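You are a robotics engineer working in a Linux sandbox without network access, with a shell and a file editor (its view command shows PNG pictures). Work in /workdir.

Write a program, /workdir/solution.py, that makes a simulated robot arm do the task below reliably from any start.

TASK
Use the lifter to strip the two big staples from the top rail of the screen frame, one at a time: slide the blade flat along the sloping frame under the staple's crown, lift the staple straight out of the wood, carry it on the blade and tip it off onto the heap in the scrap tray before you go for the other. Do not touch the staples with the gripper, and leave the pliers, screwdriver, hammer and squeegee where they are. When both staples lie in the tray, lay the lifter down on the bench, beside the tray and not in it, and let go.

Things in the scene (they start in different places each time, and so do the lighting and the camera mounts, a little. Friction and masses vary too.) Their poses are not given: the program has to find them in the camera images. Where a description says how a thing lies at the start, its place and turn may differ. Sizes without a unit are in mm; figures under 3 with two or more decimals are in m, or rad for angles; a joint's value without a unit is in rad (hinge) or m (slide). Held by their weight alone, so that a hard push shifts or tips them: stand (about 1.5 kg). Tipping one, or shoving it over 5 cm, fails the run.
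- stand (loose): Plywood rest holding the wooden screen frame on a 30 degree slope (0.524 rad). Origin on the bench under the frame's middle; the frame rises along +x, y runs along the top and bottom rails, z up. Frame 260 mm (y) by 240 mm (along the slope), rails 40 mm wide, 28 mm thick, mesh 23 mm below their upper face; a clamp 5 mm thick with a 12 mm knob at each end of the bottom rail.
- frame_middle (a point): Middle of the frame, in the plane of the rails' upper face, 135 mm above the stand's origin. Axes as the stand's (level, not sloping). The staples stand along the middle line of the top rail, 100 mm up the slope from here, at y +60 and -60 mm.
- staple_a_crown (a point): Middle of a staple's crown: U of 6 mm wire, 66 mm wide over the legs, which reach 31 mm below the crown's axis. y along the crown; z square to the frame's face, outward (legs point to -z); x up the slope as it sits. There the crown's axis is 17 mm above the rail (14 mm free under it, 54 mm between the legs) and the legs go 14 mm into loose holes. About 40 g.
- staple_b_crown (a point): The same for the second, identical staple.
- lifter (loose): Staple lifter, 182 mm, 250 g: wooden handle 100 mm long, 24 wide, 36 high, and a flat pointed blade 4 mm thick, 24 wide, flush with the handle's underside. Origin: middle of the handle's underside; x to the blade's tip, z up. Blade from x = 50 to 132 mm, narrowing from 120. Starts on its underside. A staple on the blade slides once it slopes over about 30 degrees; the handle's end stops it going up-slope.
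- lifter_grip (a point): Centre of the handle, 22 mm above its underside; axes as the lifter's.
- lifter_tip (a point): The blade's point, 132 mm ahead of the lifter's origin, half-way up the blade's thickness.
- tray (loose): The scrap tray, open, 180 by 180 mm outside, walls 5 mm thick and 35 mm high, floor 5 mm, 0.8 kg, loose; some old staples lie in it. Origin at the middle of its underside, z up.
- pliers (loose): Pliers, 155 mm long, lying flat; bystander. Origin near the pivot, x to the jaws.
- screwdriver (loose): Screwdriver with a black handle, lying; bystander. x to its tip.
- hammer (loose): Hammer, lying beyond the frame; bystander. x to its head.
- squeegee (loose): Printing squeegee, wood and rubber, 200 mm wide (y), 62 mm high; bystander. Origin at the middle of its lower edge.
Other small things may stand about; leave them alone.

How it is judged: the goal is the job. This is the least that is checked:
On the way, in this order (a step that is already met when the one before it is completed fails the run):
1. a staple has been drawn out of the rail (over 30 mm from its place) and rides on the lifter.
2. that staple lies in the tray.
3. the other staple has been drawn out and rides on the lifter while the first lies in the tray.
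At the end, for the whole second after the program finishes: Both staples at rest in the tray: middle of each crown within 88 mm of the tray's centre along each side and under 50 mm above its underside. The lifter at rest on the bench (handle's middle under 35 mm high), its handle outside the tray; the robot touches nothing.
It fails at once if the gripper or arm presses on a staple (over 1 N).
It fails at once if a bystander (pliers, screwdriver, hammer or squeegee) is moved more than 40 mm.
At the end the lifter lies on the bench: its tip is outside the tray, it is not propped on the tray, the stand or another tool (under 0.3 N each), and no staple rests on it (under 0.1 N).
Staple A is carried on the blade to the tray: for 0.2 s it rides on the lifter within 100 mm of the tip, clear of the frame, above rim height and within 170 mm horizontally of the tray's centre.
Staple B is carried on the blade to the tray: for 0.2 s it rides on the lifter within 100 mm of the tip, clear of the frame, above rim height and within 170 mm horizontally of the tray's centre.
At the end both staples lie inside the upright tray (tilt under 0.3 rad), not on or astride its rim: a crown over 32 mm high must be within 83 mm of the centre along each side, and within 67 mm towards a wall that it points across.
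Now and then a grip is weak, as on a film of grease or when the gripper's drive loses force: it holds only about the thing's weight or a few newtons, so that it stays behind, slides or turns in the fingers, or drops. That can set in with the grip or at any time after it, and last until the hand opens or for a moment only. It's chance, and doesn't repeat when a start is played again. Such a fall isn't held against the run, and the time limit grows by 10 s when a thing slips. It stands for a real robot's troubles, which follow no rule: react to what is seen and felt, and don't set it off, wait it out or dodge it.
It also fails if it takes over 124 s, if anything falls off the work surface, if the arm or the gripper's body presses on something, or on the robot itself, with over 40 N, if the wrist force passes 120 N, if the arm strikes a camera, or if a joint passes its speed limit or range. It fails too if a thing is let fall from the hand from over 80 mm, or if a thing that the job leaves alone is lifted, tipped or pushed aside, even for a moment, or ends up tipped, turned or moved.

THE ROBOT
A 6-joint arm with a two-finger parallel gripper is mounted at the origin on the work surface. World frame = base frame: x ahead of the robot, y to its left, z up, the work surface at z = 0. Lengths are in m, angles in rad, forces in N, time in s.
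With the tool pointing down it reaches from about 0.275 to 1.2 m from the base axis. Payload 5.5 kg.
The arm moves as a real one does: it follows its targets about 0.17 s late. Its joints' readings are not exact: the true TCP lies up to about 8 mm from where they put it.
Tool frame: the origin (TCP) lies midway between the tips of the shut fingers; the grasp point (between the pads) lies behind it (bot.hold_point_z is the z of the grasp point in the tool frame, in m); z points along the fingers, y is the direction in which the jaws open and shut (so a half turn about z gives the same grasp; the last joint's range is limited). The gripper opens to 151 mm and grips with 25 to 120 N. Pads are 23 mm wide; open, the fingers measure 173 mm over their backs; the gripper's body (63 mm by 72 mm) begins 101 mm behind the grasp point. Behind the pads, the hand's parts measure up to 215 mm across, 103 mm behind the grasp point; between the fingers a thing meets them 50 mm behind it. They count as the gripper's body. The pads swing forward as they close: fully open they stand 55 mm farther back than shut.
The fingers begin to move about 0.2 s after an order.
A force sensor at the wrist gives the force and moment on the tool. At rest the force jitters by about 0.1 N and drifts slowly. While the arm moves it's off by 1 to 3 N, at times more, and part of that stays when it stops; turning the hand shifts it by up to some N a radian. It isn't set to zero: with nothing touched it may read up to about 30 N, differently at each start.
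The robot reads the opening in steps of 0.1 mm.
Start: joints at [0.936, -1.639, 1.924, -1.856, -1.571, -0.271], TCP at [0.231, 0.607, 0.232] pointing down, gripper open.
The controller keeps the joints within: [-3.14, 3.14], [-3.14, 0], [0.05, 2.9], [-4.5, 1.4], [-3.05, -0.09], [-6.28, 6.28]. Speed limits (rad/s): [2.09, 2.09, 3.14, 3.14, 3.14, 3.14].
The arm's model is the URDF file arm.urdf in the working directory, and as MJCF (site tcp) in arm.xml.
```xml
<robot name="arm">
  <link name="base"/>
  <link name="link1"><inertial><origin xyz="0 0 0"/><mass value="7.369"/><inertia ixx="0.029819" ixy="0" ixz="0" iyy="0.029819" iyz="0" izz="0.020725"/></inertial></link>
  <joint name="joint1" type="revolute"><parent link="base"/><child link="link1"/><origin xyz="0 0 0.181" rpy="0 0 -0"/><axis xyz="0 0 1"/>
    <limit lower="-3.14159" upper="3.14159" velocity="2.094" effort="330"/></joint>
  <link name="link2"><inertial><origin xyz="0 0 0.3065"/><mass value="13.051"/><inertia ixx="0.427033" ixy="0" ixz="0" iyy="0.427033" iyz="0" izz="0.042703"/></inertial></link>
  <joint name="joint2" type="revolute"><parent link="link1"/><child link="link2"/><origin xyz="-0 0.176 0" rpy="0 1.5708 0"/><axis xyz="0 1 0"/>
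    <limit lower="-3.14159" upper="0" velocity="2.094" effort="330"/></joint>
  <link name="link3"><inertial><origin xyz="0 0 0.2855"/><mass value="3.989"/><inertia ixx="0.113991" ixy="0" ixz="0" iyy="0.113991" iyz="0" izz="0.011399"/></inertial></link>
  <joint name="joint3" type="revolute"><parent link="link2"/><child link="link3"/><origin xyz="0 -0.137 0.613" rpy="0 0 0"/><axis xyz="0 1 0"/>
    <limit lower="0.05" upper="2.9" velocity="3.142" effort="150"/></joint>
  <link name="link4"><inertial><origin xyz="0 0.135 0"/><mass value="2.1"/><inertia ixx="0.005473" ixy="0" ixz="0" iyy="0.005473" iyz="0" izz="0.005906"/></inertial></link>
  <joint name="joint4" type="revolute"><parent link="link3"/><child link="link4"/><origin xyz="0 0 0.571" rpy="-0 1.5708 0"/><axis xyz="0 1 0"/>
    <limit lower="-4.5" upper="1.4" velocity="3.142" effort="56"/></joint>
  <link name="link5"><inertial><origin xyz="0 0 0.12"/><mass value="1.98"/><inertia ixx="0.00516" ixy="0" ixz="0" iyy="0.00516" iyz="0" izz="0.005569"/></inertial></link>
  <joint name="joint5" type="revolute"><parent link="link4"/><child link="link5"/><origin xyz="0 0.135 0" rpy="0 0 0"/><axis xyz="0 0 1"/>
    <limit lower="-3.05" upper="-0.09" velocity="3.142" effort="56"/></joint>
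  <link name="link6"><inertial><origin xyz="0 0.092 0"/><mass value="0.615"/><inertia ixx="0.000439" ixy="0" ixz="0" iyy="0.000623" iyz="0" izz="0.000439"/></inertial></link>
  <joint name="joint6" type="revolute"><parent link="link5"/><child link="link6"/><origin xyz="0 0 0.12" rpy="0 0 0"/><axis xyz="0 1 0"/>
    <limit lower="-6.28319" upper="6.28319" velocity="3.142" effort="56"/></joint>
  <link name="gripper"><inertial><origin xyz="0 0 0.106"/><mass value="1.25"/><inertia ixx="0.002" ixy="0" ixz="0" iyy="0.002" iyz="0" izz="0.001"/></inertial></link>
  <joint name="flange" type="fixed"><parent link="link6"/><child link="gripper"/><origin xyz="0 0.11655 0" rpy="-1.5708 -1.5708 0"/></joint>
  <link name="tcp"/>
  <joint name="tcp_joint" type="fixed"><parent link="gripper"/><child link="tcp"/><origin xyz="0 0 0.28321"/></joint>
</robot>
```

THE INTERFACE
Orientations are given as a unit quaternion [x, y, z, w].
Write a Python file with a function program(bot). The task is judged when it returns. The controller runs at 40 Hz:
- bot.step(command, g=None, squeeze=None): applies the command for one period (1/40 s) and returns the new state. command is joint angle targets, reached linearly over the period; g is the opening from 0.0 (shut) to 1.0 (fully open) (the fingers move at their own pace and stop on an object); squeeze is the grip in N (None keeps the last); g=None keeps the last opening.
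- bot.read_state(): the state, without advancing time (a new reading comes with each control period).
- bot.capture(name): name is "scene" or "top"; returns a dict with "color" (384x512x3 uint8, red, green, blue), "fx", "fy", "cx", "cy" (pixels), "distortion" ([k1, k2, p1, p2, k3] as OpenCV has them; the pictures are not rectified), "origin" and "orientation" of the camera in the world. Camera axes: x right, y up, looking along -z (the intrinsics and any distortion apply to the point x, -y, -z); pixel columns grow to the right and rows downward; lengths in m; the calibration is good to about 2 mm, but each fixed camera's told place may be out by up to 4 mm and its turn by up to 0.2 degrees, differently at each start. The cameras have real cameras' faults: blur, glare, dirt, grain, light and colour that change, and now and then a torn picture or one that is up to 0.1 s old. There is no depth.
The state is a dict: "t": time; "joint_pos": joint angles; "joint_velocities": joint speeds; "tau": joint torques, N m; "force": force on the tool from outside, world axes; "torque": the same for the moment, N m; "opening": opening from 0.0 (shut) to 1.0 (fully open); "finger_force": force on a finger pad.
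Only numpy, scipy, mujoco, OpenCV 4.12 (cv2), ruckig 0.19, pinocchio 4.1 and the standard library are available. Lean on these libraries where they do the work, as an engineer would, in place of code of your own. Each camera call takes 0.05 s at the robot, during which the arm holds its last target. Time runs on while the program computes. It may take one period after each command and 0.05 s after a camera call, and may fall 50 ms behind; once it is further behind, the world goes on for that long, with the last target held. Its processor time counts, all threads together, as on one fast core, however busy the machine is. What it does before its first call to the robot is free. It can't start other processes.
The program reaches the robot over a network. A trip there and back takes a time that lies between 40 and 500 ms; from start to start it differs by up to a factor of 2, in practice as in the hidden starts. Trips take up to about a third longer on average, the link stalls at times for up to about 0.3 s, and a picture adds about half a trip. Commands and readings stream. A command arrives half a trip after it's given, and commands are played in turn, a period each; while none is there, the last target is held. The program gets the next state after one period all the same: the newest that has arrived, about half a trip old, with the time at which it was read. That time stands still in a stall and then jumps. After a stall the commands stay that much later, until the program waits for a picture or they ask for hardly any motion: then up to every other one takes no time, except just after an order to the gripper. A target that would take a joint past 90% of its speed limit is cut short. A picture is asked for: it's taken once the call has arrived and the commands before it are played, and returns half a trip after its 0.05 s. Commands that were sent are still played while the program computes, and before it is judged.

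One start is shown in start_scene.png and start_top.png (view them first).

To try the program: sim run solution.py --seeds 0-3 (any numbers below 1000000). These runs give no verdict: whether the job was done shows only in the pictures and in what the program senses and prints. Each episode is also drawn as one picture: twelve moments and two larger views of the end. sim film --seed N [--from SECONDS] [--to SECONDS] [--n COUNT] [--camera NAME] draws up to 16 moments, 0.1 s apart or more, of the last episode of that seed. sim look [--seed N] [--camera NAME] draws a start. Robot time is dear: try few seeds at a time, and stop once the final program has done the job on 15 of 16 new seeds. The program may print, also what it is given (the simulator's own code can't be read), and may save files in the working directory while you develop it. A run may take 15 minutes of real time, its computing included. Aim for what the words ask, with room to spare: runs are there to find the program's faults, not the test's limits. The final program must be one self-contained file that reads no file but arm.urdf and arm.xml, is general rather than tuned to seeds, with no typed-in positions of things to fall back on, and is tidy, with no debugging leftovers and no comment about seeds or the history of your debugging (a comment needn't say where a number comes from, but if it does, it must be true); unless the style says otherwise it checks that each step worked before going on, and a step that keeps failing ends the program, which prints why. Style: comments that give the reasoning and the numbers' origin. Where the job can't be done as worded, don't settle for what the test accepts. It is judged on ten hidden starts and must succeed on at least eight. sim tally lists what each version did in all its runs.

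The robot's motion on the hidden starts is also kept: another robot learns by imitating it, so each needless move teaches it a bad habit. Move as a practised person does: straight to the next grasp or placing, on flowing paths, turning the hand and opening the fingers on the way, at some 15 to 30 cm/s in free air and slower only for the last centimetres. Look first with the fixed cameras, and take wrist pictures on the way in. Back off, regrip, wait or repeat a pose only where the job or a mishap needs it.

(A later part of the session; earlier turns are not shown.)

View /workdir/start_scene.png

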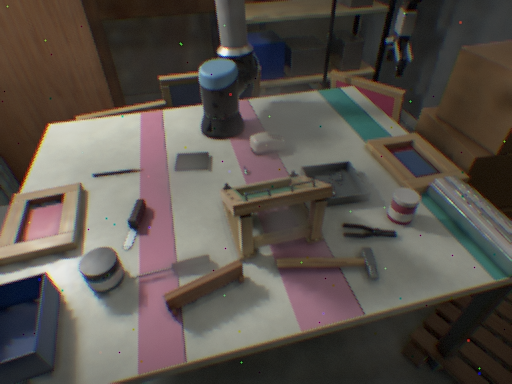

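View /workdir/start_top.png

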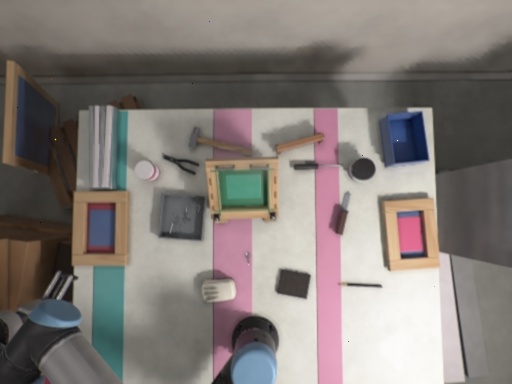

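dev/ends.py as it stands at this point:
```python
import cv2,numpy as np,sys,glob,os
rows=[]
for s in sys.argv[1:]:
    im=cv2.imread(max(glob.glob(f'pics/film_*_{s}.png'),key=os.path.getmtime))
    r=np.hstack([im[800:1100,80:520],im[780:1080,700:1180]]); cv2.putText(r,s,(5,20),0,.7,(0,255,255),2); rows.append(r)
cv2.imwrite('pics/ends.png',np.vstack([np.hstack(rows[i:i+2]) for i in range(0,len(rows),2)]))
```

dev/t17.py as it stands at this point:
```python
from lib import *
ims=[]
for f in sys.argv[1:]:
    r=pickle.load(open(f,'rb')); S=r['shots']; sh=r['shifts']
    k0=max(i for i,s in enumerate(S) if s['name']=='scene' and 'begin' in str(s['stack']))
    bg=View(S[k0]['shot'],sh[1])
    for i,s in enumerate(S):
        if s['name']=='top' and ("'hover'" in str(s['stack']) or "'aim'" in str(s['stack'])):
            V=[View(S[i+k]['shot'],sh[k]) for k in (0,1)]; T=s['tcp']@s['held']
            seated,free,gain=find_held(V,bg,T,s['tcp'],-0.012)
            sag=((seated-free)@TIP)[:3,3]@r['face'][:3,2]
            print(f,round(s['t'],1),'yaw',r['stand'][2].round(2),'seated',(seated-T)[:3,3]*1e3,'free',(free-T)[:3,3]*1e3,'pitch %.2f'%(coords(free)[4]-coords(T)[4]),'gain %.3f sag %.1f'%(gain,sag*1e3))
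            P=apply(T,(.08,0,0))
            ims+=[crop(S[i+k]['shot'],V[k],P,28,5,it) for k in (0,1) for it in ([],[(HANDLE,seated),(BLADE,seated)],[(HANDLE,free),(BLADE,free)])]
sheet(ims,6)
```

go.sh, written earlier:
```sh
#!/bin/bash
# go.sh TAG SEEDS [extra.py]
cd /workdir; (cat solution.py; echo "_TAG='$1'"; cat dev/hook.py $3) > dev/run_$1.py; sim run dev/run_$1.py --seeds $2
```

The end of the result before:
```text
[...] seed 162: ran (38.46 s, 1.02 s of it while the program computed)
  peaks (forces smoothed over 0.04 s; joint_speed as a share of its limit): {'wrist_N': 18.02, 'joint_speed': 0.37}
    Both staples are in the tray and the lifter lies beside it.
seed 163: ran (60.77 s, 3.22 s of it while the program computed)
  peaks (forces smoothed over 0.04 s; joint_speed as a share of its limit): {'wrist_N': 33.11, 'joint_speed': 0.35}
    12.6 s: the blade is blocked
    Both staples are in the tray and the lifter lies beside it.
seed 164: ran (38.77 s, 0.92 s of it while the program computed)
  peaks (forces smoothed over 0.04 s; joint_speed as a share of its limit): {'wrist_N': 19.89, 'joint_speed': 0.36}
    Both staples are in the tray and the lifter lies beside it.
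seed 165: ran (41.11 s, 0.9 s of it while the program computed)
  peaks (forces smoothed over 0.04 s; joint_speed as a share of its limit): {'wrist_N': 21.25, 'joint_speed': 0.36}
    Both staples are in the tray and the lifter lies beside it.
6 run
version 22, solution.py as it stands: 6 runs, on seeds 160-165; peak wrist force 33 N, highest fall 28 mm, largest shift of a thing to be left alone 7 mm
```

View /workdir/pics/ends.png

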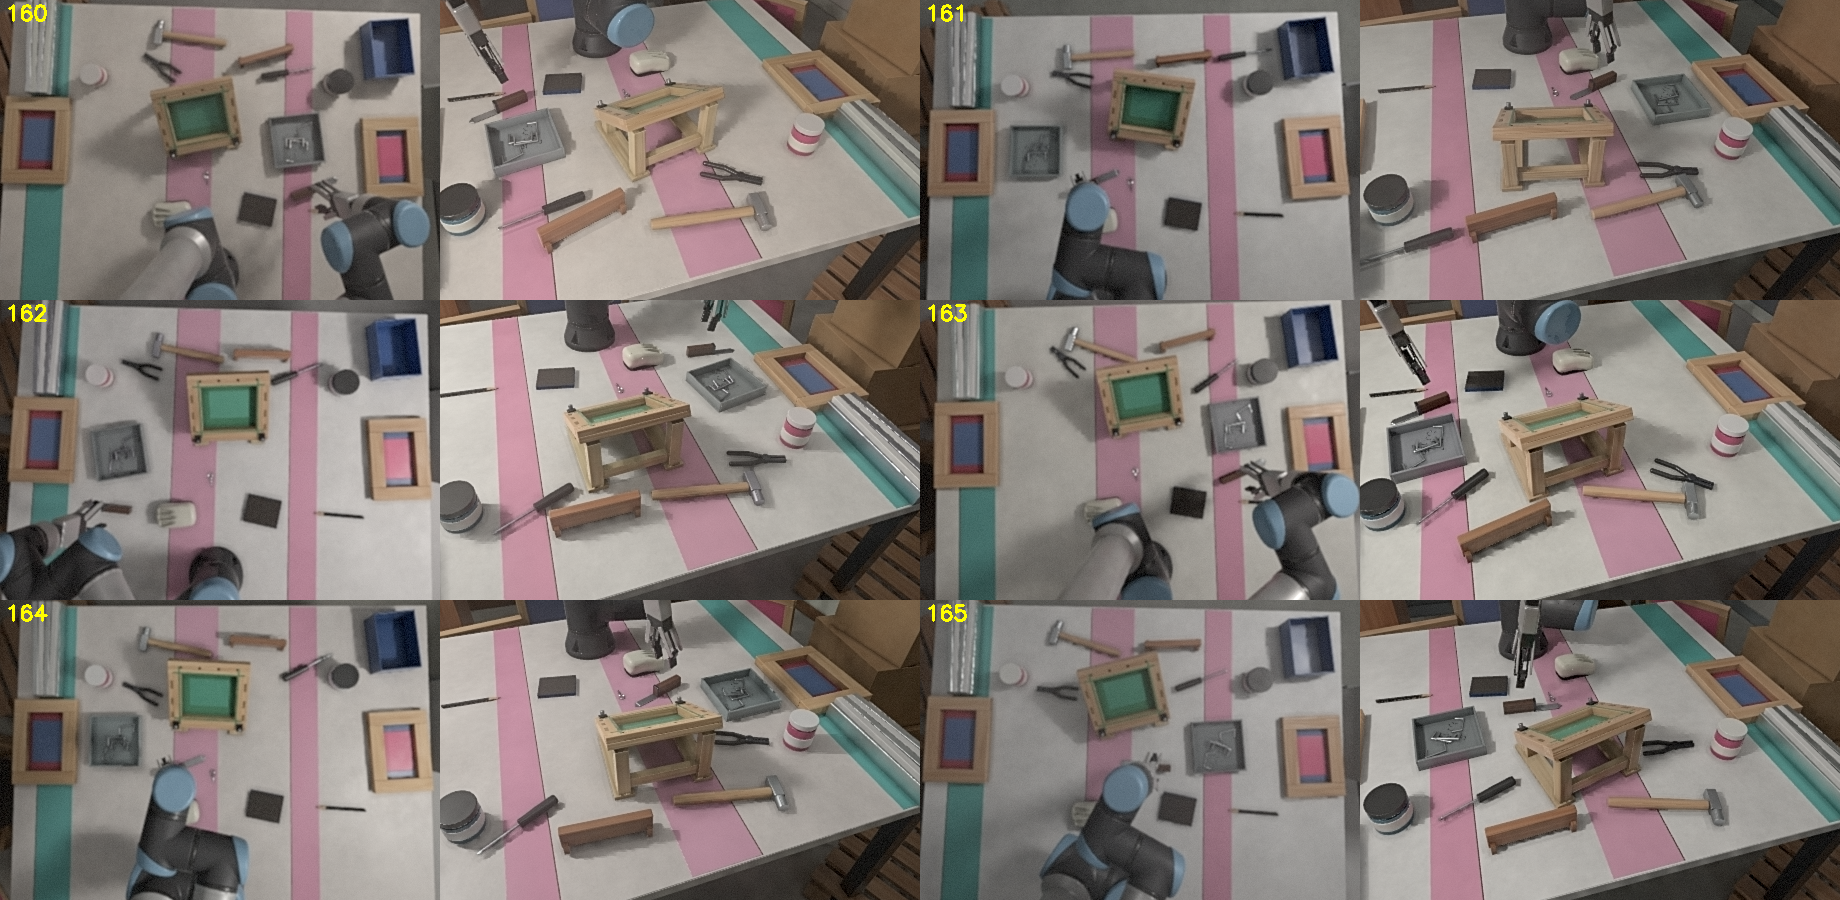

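```bash
cd /workdir && sim run solution.py --seeds 166-171 | grep -v -E "drawn|printed"; sim tally | tail -1; python dev/ends.py 166 167 168 169 170 171
```

View /workdir/pics/ends.png

```text
seed 166: ran (38.43 s, 0.99 s of it while the program computed)
  peaks (forces smoothed over 0.04 s; joint_speed as a share of its limit): {'wrist_N': 19.73, 'joint_speed': 0.49}
    Both staples are in the tray and the lifter lies beside it.
seed 167: ran (38.27 s, 0.92 s of it while the program computed)
  peaks (forces smoothed over 0.04 s; joint_speed as a share of its limit): {'wrist_N': 19.68, 'joint_speed': 0.5}
    Both staples are in the tray and the lifter lies beside it.
seed 168: ran (38.06 s, 0.85 s of it while the program computed)
  peaks (forces smoothed over 0.04 s; joint_speed as a share of its limit): {'wrist_N': 20.27, 'joint_speed': 0.47}
    Both staples are in the tray and the lifter lies beside it.
seed 169: ran (39.46 s, 0.93 s of it while the program computed)
  peaks (forces smoothed over 0.04 s; joint_speed as a share of its limit): {'wrist_N': 20.71, 'joint_speed': 0.47}
    Both staples are in the tray and the lifter lies beside it.
seed 170: ran (91.63 s, 11.05 s of it while the program computed)
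  peaks (forces smoothed over 0.04 s; joint_speed as a share of its limit): {'wrist_N': 50.03, 'joint_speed': 0.5}
    28.5 s: the lifter bumped into something
    53.7 s: the lifter has moved in the fingers
    Both staples are in the tray and the lifter lies beside it.
seed 171: ran (38.16 s, 0.92 s of it while the program computed)
  peaks (forces smoothed over 0.04 s; joint_speed as a share of its limit): {'wrist_N': 19.61, 'joint_speed': 0.34}
    Both staples are in the tray and the lifter lies beside it.
6 run
version 22, solution.py as it stands: 12 runs, on seeds 160-171; peak wrist force 50 N, highest fall 28 mm, largest shift of a thing to be left alone 18 mm
```

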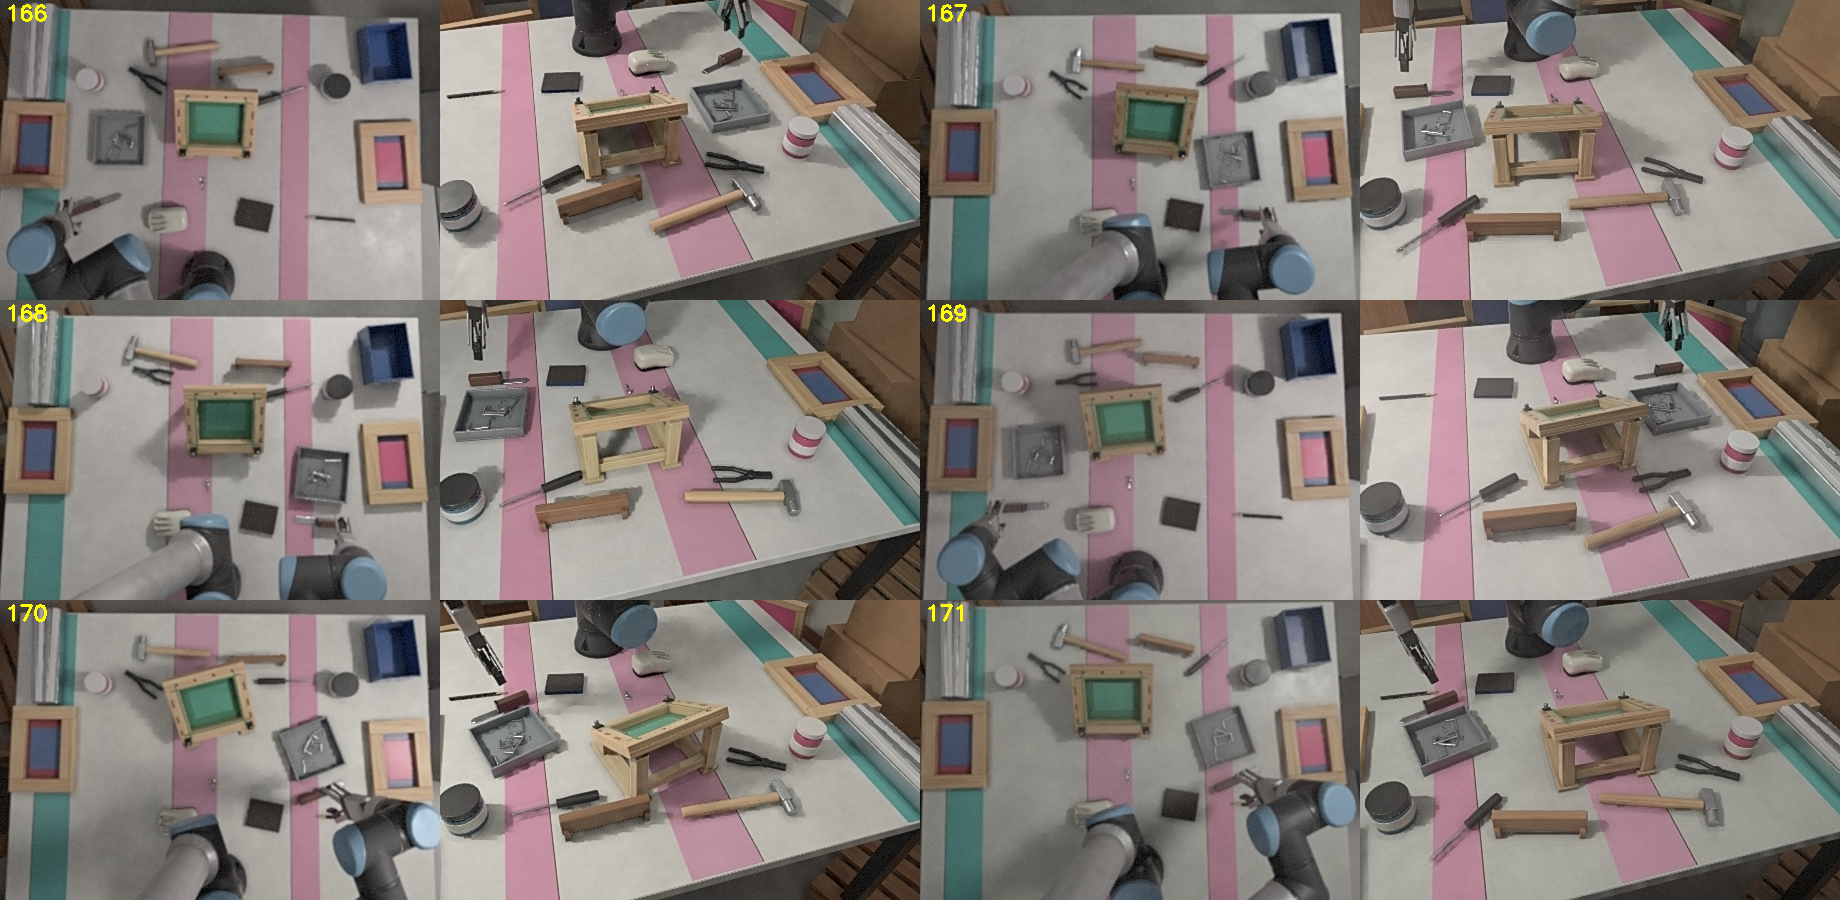

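```bash
cd /workdir && python - <<'E'
import subprocess,cv2,numpy as np
def fr(s,a,b,c):
    p=subprocess.check_output(f'sim film --seed {s} --from {a} --to {b} --n 2 --camera {c}',shell=True,text=True).split()[-1]
    im=cv2.imread(p); return im[:,:600],im[:,600:]
rows=[]
for s,ts,box in ((170,[(10,13),(22.5,23.5),(24.5,25.5)],(265,150)),(170,[(26.3,27),(27.6,28.2),(29,53)],(265,150)),(163,[(7,7.7),(8.4,9.2),(10,10.6)],(225,145)),(163,[(11.2,11.8),(12.5,13.3),(29,32)],(225,145))):
    ims=[]
    for a,b in ts:
        for t,im in zip((a,b),fr(s,a,b,'scene')):
            x,y=box; o=cv2.resize(im[y:y+110,x:x+125],None,fx=2.55,fy=2.55,interpolation=cv2.INTER_CUBIC); cv2.putText(o,f'{s} {t}',(5,20),0,.6,(0,255,255),2); ims.append(o)
    rows.append(np.hstack(ims))
cv2.imwrite('pics/p139.png',np.vstack(rows))
E
```

View /workdir/pics/p139.png

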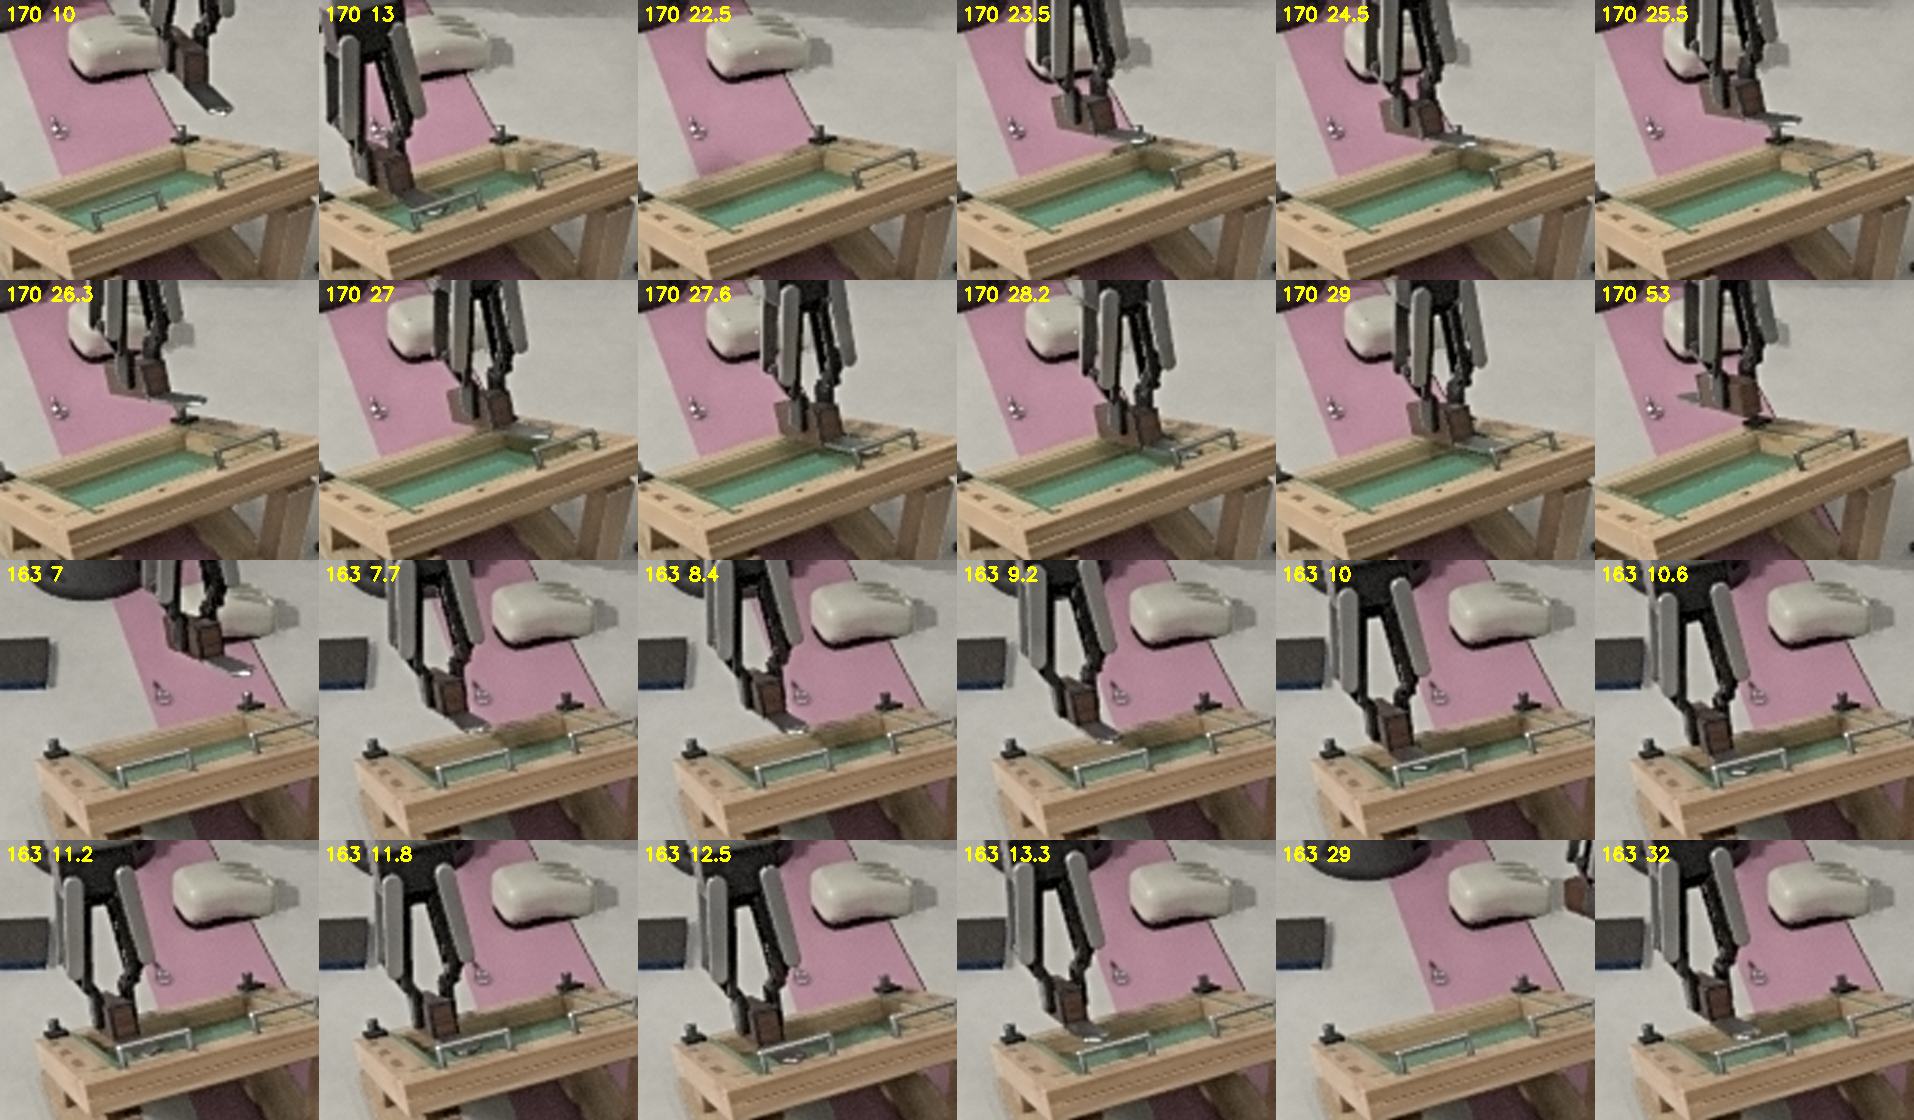

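```bash
cd /workdir && dev/go.sh j 170 dev/stop.py | grep -v drawn; python dev/t17.py data/j_*.pkl
```

View /workdir/pics/z.png

```text
seed 170: ran (41.68 s, 2.28 s of it while the program computed)
  peaks (forces smoothed over 0.04 s; joint_speed as a share of its limit): {'wrist_N': 22.22, 'joint_speed': 0.5}
  printed:
    Both staples are in the tray and the lifter lies beside it.
    peaks [(7.9, 20)]
    /workdir/data/j_527353.pkl
1 run
data/j_527353.pkl 10.5 yaw 0.2 seated [-5.342  2.851  0.   ] free [-12.827   2.178  -3.633] pitch 0.06 gain 0.055 sag 6.7
data/j_527353.pkl 23.2 yaw 0.2 seated [-7.229  1.073  0.   ] free [-6.132  3.417 -2.052] pitch 0.22 gain 0.000 sag 31.3
```

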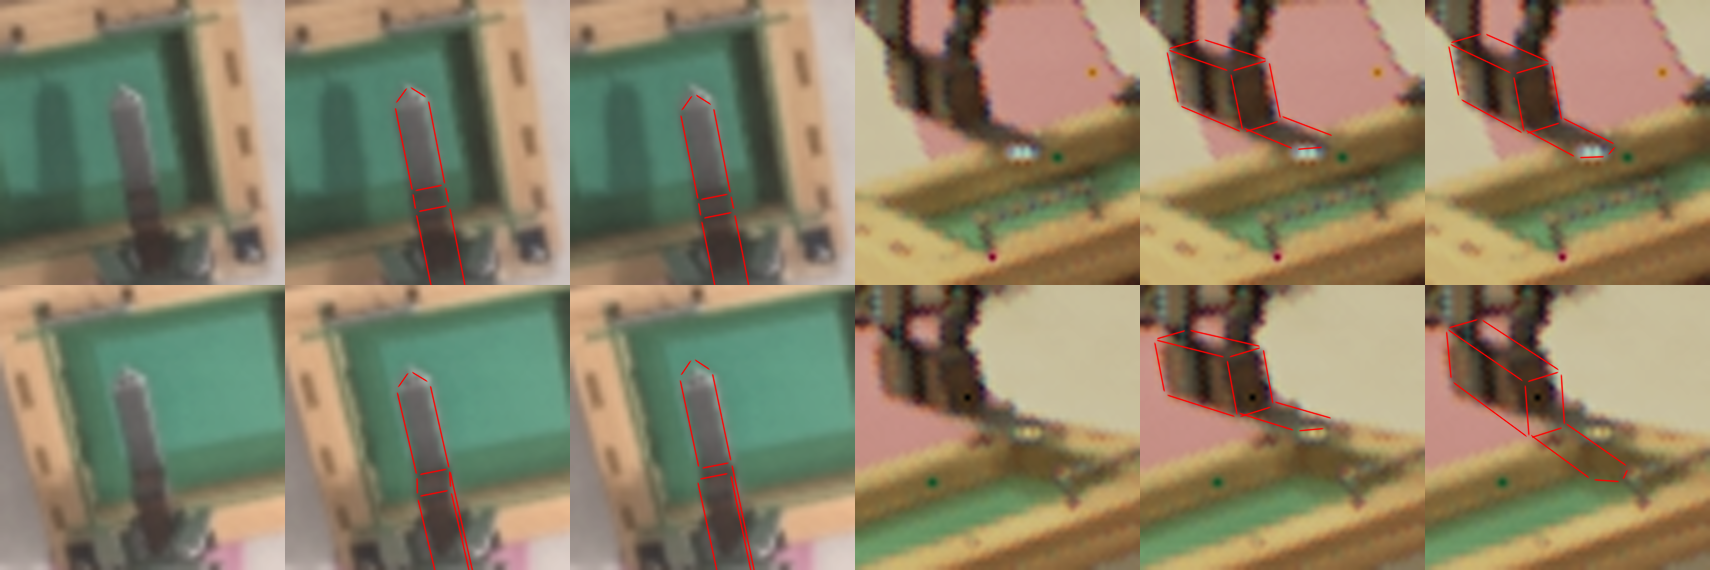

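```bash
cd /workdir && cat dev/stop.py > dev/force.py && cat >> dev/force.py <<'E'
_fh=find_held; _n=[0]
def find_held(*a):
    s,f,g=_fh(*a); _n[0]+=1
    return (s,raised(s,-.02),1.) if _n[0]%2 else (s,f,g)
E
dev/go.sh l 170 dev/force.py | grep -v drawn; python dev/t17.py data/l_*.pkl; python - <<'E'
import subprocess,cv2,numpy as np
p=subprocess.check_output('sim film --seed 170 --from 25.5 --to 26.5 --n 2 --camera scene',shell=True,text=True).split()[-1]
im=cv2.imread(p); x,y=265,150
old=cv2.imread('pics/p139.png')
cv2.imwrite('pics/p170.png',np.hstack([old[:280,957:1276]]+[cv2.resize(im[y:y+110,k+x:k+x+125],None,fx=2.55,fy=2.55,interpolation=cv2.INTER_CUBIC) for k in (0,600)]))
E
```

View /workdir/pics/z.png

View /workdir/pics/p170.png

```text
seed 170: ran (45.29 s, 2.47 s of it while the program computed)
  peaks (forces smoothed over 0.04 s; joint_speed as a share of its limit): {'wrist_N': 21.95, 'joint_speed': 0.5}
  printed:
    Both staples are in the tray and the lifter lies beside it.
    peaks [(8.1, 18)]
    /workdir/data/l_527353.pkl
1 run
data/l_527353.pkl 10.7 yaw 0.2 seated [-4.296  3.147  0.   ] free [-14.275   1.969  -5.527] pitch 0.05 gain 0.079 sag 6.7
data/l_527353.pkl 12.3 yaw 0.2 seated [-2.866  1.762  0.   ] free [-12.278   0.339  -5.362] pitch 0.01 gain 0.052 sag 1.9
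data/l_527353.pkl 25.2 yaw 0.2 seated [-5.863  0.786  0.   ] free [-21.073  -0.566   8.891] pitch 0.34 gain 0.104 sag 28.4
data/l_527353.pkl 26.8 yaw 0.2 seated [-3.453  2.006  0.   ] free [-9.135  1.864 -7.433] pitch -0.03 gain 0.058 sag -0.6
```

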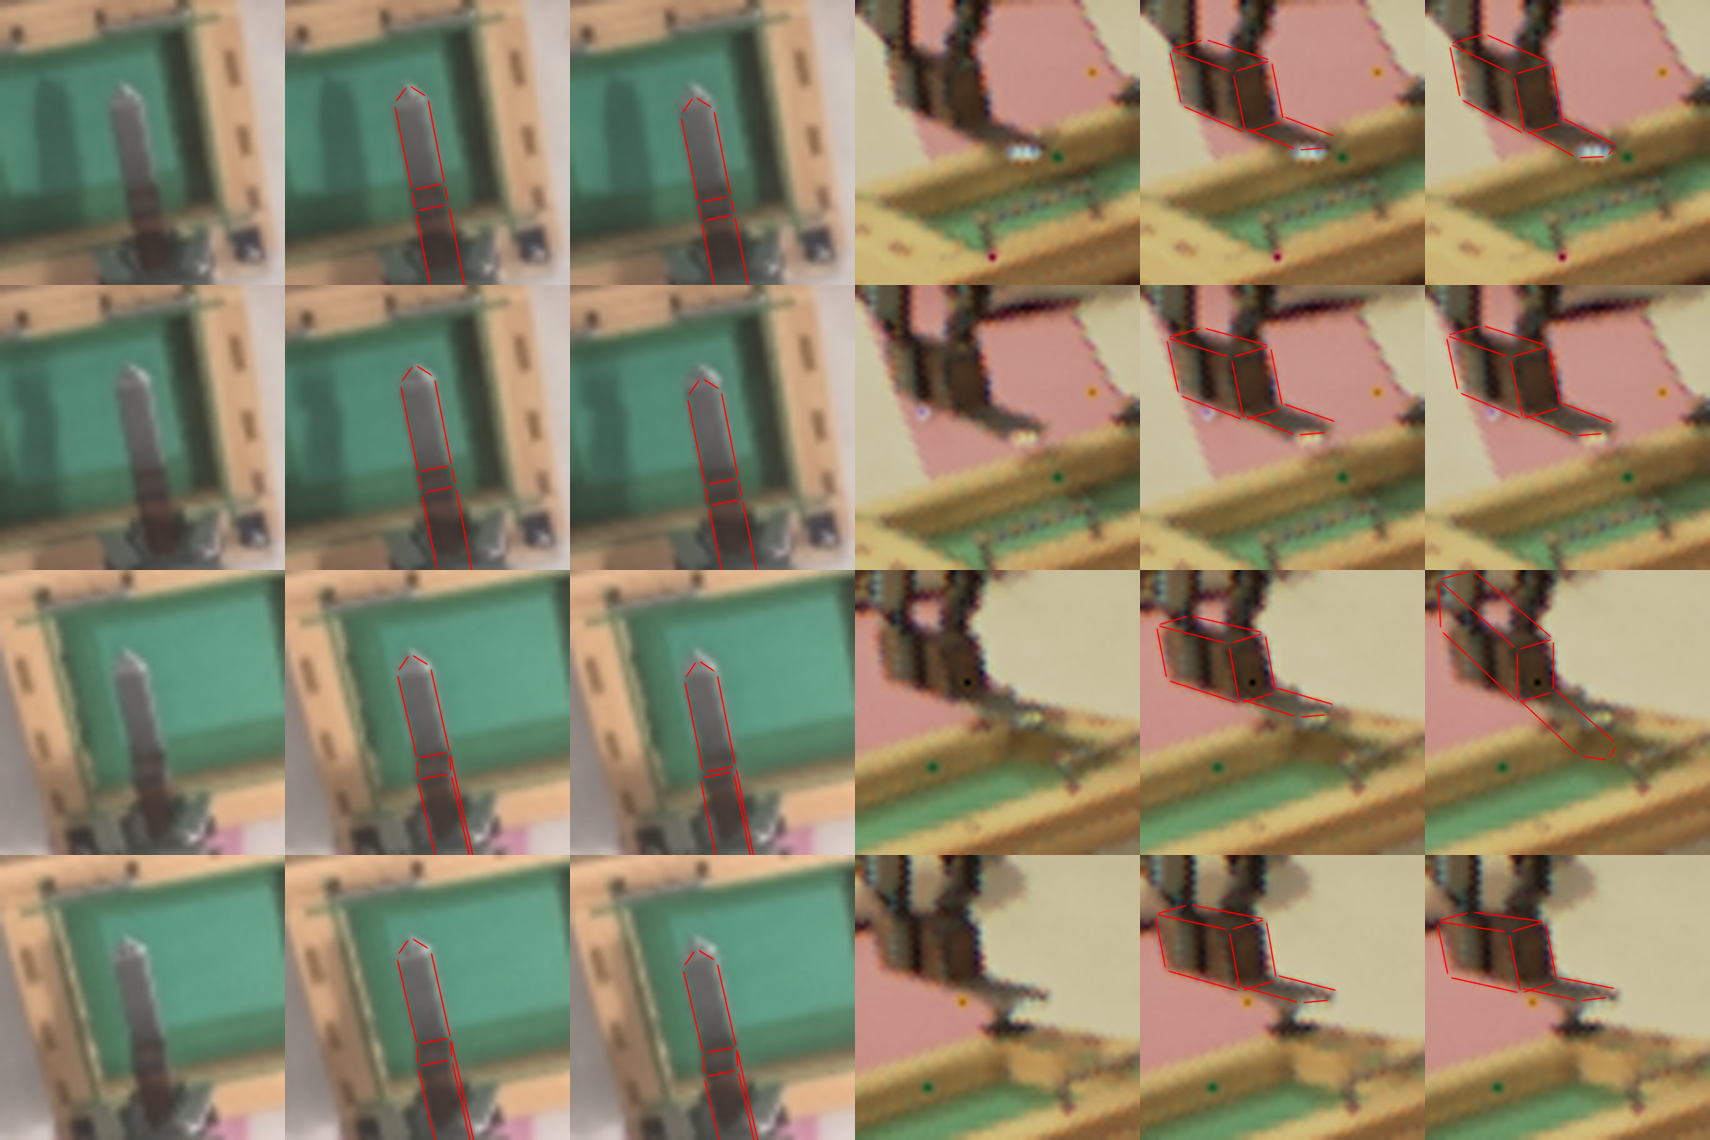

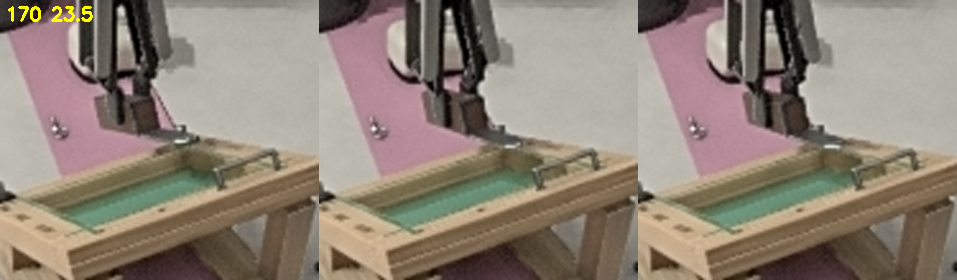

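```bash
cd /workdir && sim run solution.py --seeds 172-175 | grep -v -E "drawn|printed"; sim tally | tail -12; python dev/ends.py 172 173 174 175; grep -n -i -E "seed|debug|mark\(|pickle|open\(" solution.py; sed -n '/def lifter_score/,/return score/p;/def aim/,/views = self.look()/p' solution.py
```

View /workdir/pics/ends.png

```text
seed 172: ran (38.88 s, 1.02 s of it while the program computed)
  peaks (forces smoothed over 0.04 s; joint_speed as a share of its limit): {'wrist_N': 19.41, 'joint_speed': 0.45}
    Both staples are in the tray and the lifter lies beside it.
seed 173: ran (37.82 s, 0.99 s of it while the program computed)
  peaks (forces smoothed over 0.04 s; joint_speed as a share of its limit): {'wrist_N': 19.76, 'joint_speed': 0.43}
    Both staples are in the tray and the lifter lies beside it.
seed 174: ran (37.91 s, 0.97 s of it while the program computed)
  peaks (forces smoothed over 0.04 s; joint_speed as a share of its limit): {'wrist_N': 21.02, 'joint_speed': 0.38}
    Both staples are in the tray and the lifter lies beside it.
seed 175: ran (57.34 s, 3.27 s of it while the program computed)
  peaks (forces smoothed over 0.04 s; joint_speed as a share of its limit): {'wrist_N': 52.52, 'joint_speed': 0.36}
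    23.1 s: the lifter bumped into something
    Both staples are in the tray and the lifter lies beside it.
4 run
version 13, solution.py: 16 runs, on seeds 104-119; peak wrist force 24 N, highest fall 42 mm, largest shift of a thing to be left alone 9 mm
version 14, dev/cap.py: 1 runs, on seeds 118; peak wrist force 0 N, highest fall 0 mm, largest shift of a thing to be left alone 0 mm
version 15, solution.py: 6 runs, on seeds 120-125; peak wrist force 39 N, highest fall 36 mm, largest shift of a thing to be left alone 9 mm
version 16, dev/run_g.py: 2 runs, on seeds 123,125; peak wrist force 22 N, highest fall 24 mm, largest shift of a thing to be left alone 8 mm
version 17, solution.py: 15 runs, on seeds 118,122,125,130-141; peak wrist force 42 N, highest fall 27 mm, largest shift of a thing to be left alone 18 mm
version 18, dev/run_h.py: 1 runs, on seeds 139; peak wrist force 25 N, highest fall 30 mm, largest shift of a thing to be left alone 0 mm
version 19, solution.py: 6 runs, on seeds 150-155; peak wrist force 69 N, highest fall 30 mm, largest shift of a thing to be left alone 6 mm
version 20, dev/run_i.py: 2 runs, on seeds 151,153; peak wrist force 69 N, highest fall 21 mm, largest shift of a thing to be left alone 3 mm
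version 21, solution.py: 1 runs, on seeds 151; peak wrist force 20 N, highest fall 19 mm, largest shift of a thing to be left alone 4 mm
version 22, solution.py as it stands: 16 runs, on seeds 160-175; peak wrist force 52 N, highest fall 28 mm, largest shift of a thing to be left alone 18 mm
version 23, dev/run_j.py: 1 runs, on seeds 170; peak wrist force 22 N, highest fall 19 mm, largest shift of a thing to be left alone 1 mm
version 24, dev/run_l.py: 1 runs, on seeds 170; peak wrist force 22 N, highest fall 13 mm, largest shift of a thing to be left alone 0 mm
def lifter_score(views, T):
    """score(poses, reach) for a free lifter near pose T: its outline, brown only where the handle is, and a grey
    blade. Without the last, the lifter's shadow and the edge of a stripe on the bench can pass for it."""
    parts = [(v, Outline(v, HANDLE, T), Outline(v, BLADE, T)) for v in views]
    top, on_bench = views[0], T[2, 3] < 0.005
    wood = np.maximum(top.brown, top.wooden)

    def score(Ts, reach):
        total = sum(0.55 * handle.score(Ts, reach) + 0.45 * blade.score(Ts, reach)
                    + 0.12 * v.at(apply(Ts, IN_HANDLE), v.brown).mean(1)
                    - 0.15 * on_bench * ramp(abs(v.at(apply(Ts, ON_BLADE), v.green)), 0.1, 0.3).mean(1)
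                    for v, handle, blade in parts)
        sunk = np.maximum(-apply(Ts, [(-0.05, 0, 0.004), (0.132, 0, 0.004)])[..., 2].min(1), 0)  # into the bench
        return total / 2 - 0.2 * top.at(apply(Ts, PAST_HANDLE), wood).mean(1) - 10 * sunk
    return score
    def aim(self, views):
        """The blade's point in the tool's axes, such that it meets the frame as the cameras see the two."""
        arm = self.arm
        for last in (False, True):
            hand = arm.goal
            seated, free, gain = find_held(views, self.background, hand @ self.held, hand, self.bot.hold_point_z)
            sag = ((seated - free) @ TIP)[:3, 3] @ self.face[:3, 2]
            if gain < 0.1 or abs(sag) < 0.005:  # a lifter that has not moved gains up to about 0.08
                return np.linalg.inv(hand) @ pose(-frame_shift(views[0], self.face, hand)) @ seated @ TIP
            if last:
                raise Mishap("the lifter has moved in the fingers")
            # A regrip is dear, so get a second opinion a little higher up, against another background.
            arm.move(self.held, [(raised(hand @ self.held, 0.025), 0.15)])
            arm.finish(0.15)
            views = self.look()
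```

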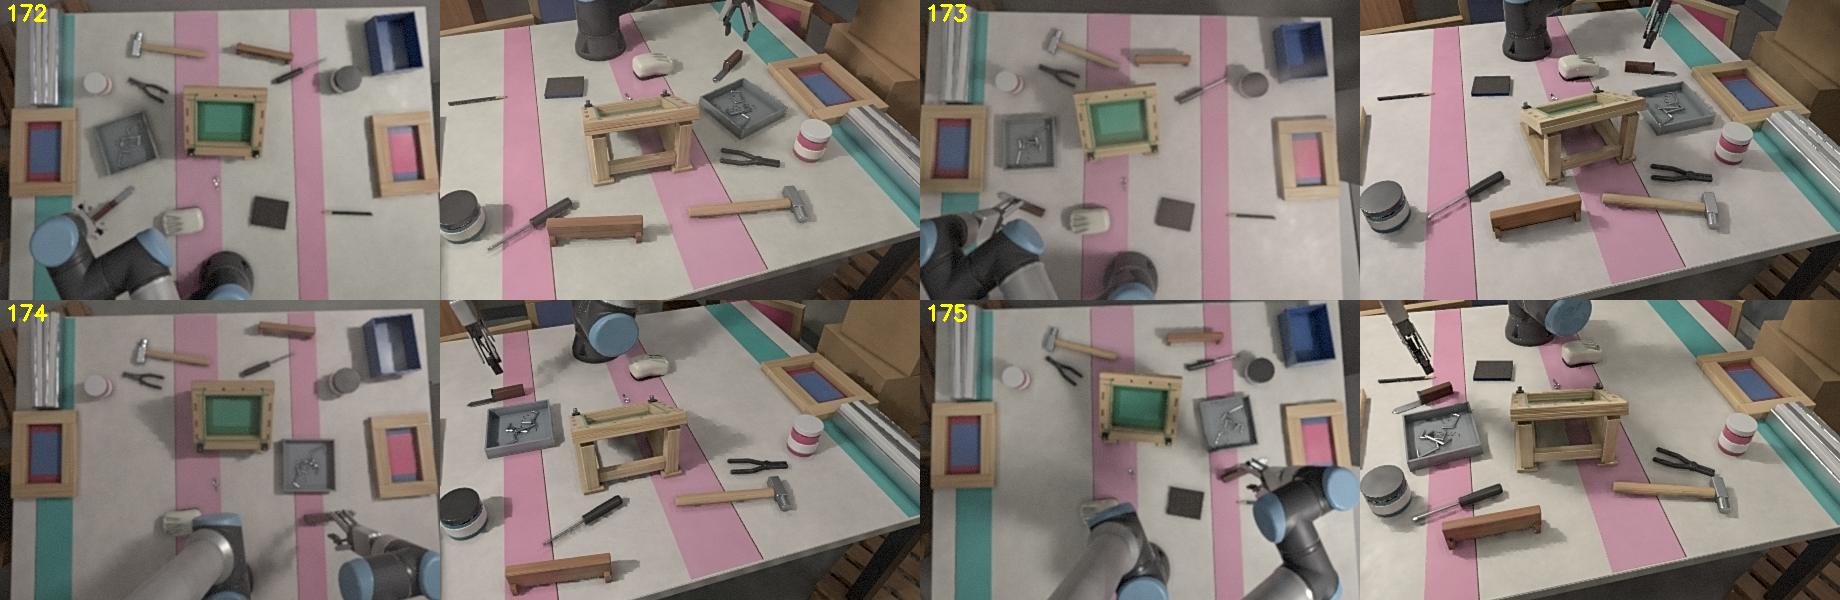

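```bash
cd /workdir && cp solution.py dev/v22.py && sed -i 's/# a lifter that has not moved gains up to about 0.08/# a lifter that has not moved seldom gains over 0.08/' solution.py && python -c "
import ast;print(ast.dump(ast.parse(open('solution.py').read()))==ast.dump(ast.parse(open('dev/v22.py').read())))"; sim tally | tail -4
```

```text
True
version 22, solution.py: 16 runs, on seeds 160-175; peak wrist force 52 N, highest fall 28 mm, largest shift of a thing to be left alone 18 mm
version 23, dev/run_j.py: 1 runs, on seeds 170; peak wrist force 22 N, highest fall 19 mm, largest shift of a thing to be left alone 1 mm
version 24, dev/run_l.py: 1 runs, on seeds 170; peak wrist force 22 N, highest fall 13 mm, largest shift of a thing to be left alone 0 mm
The program as it stands hasn't run.
```

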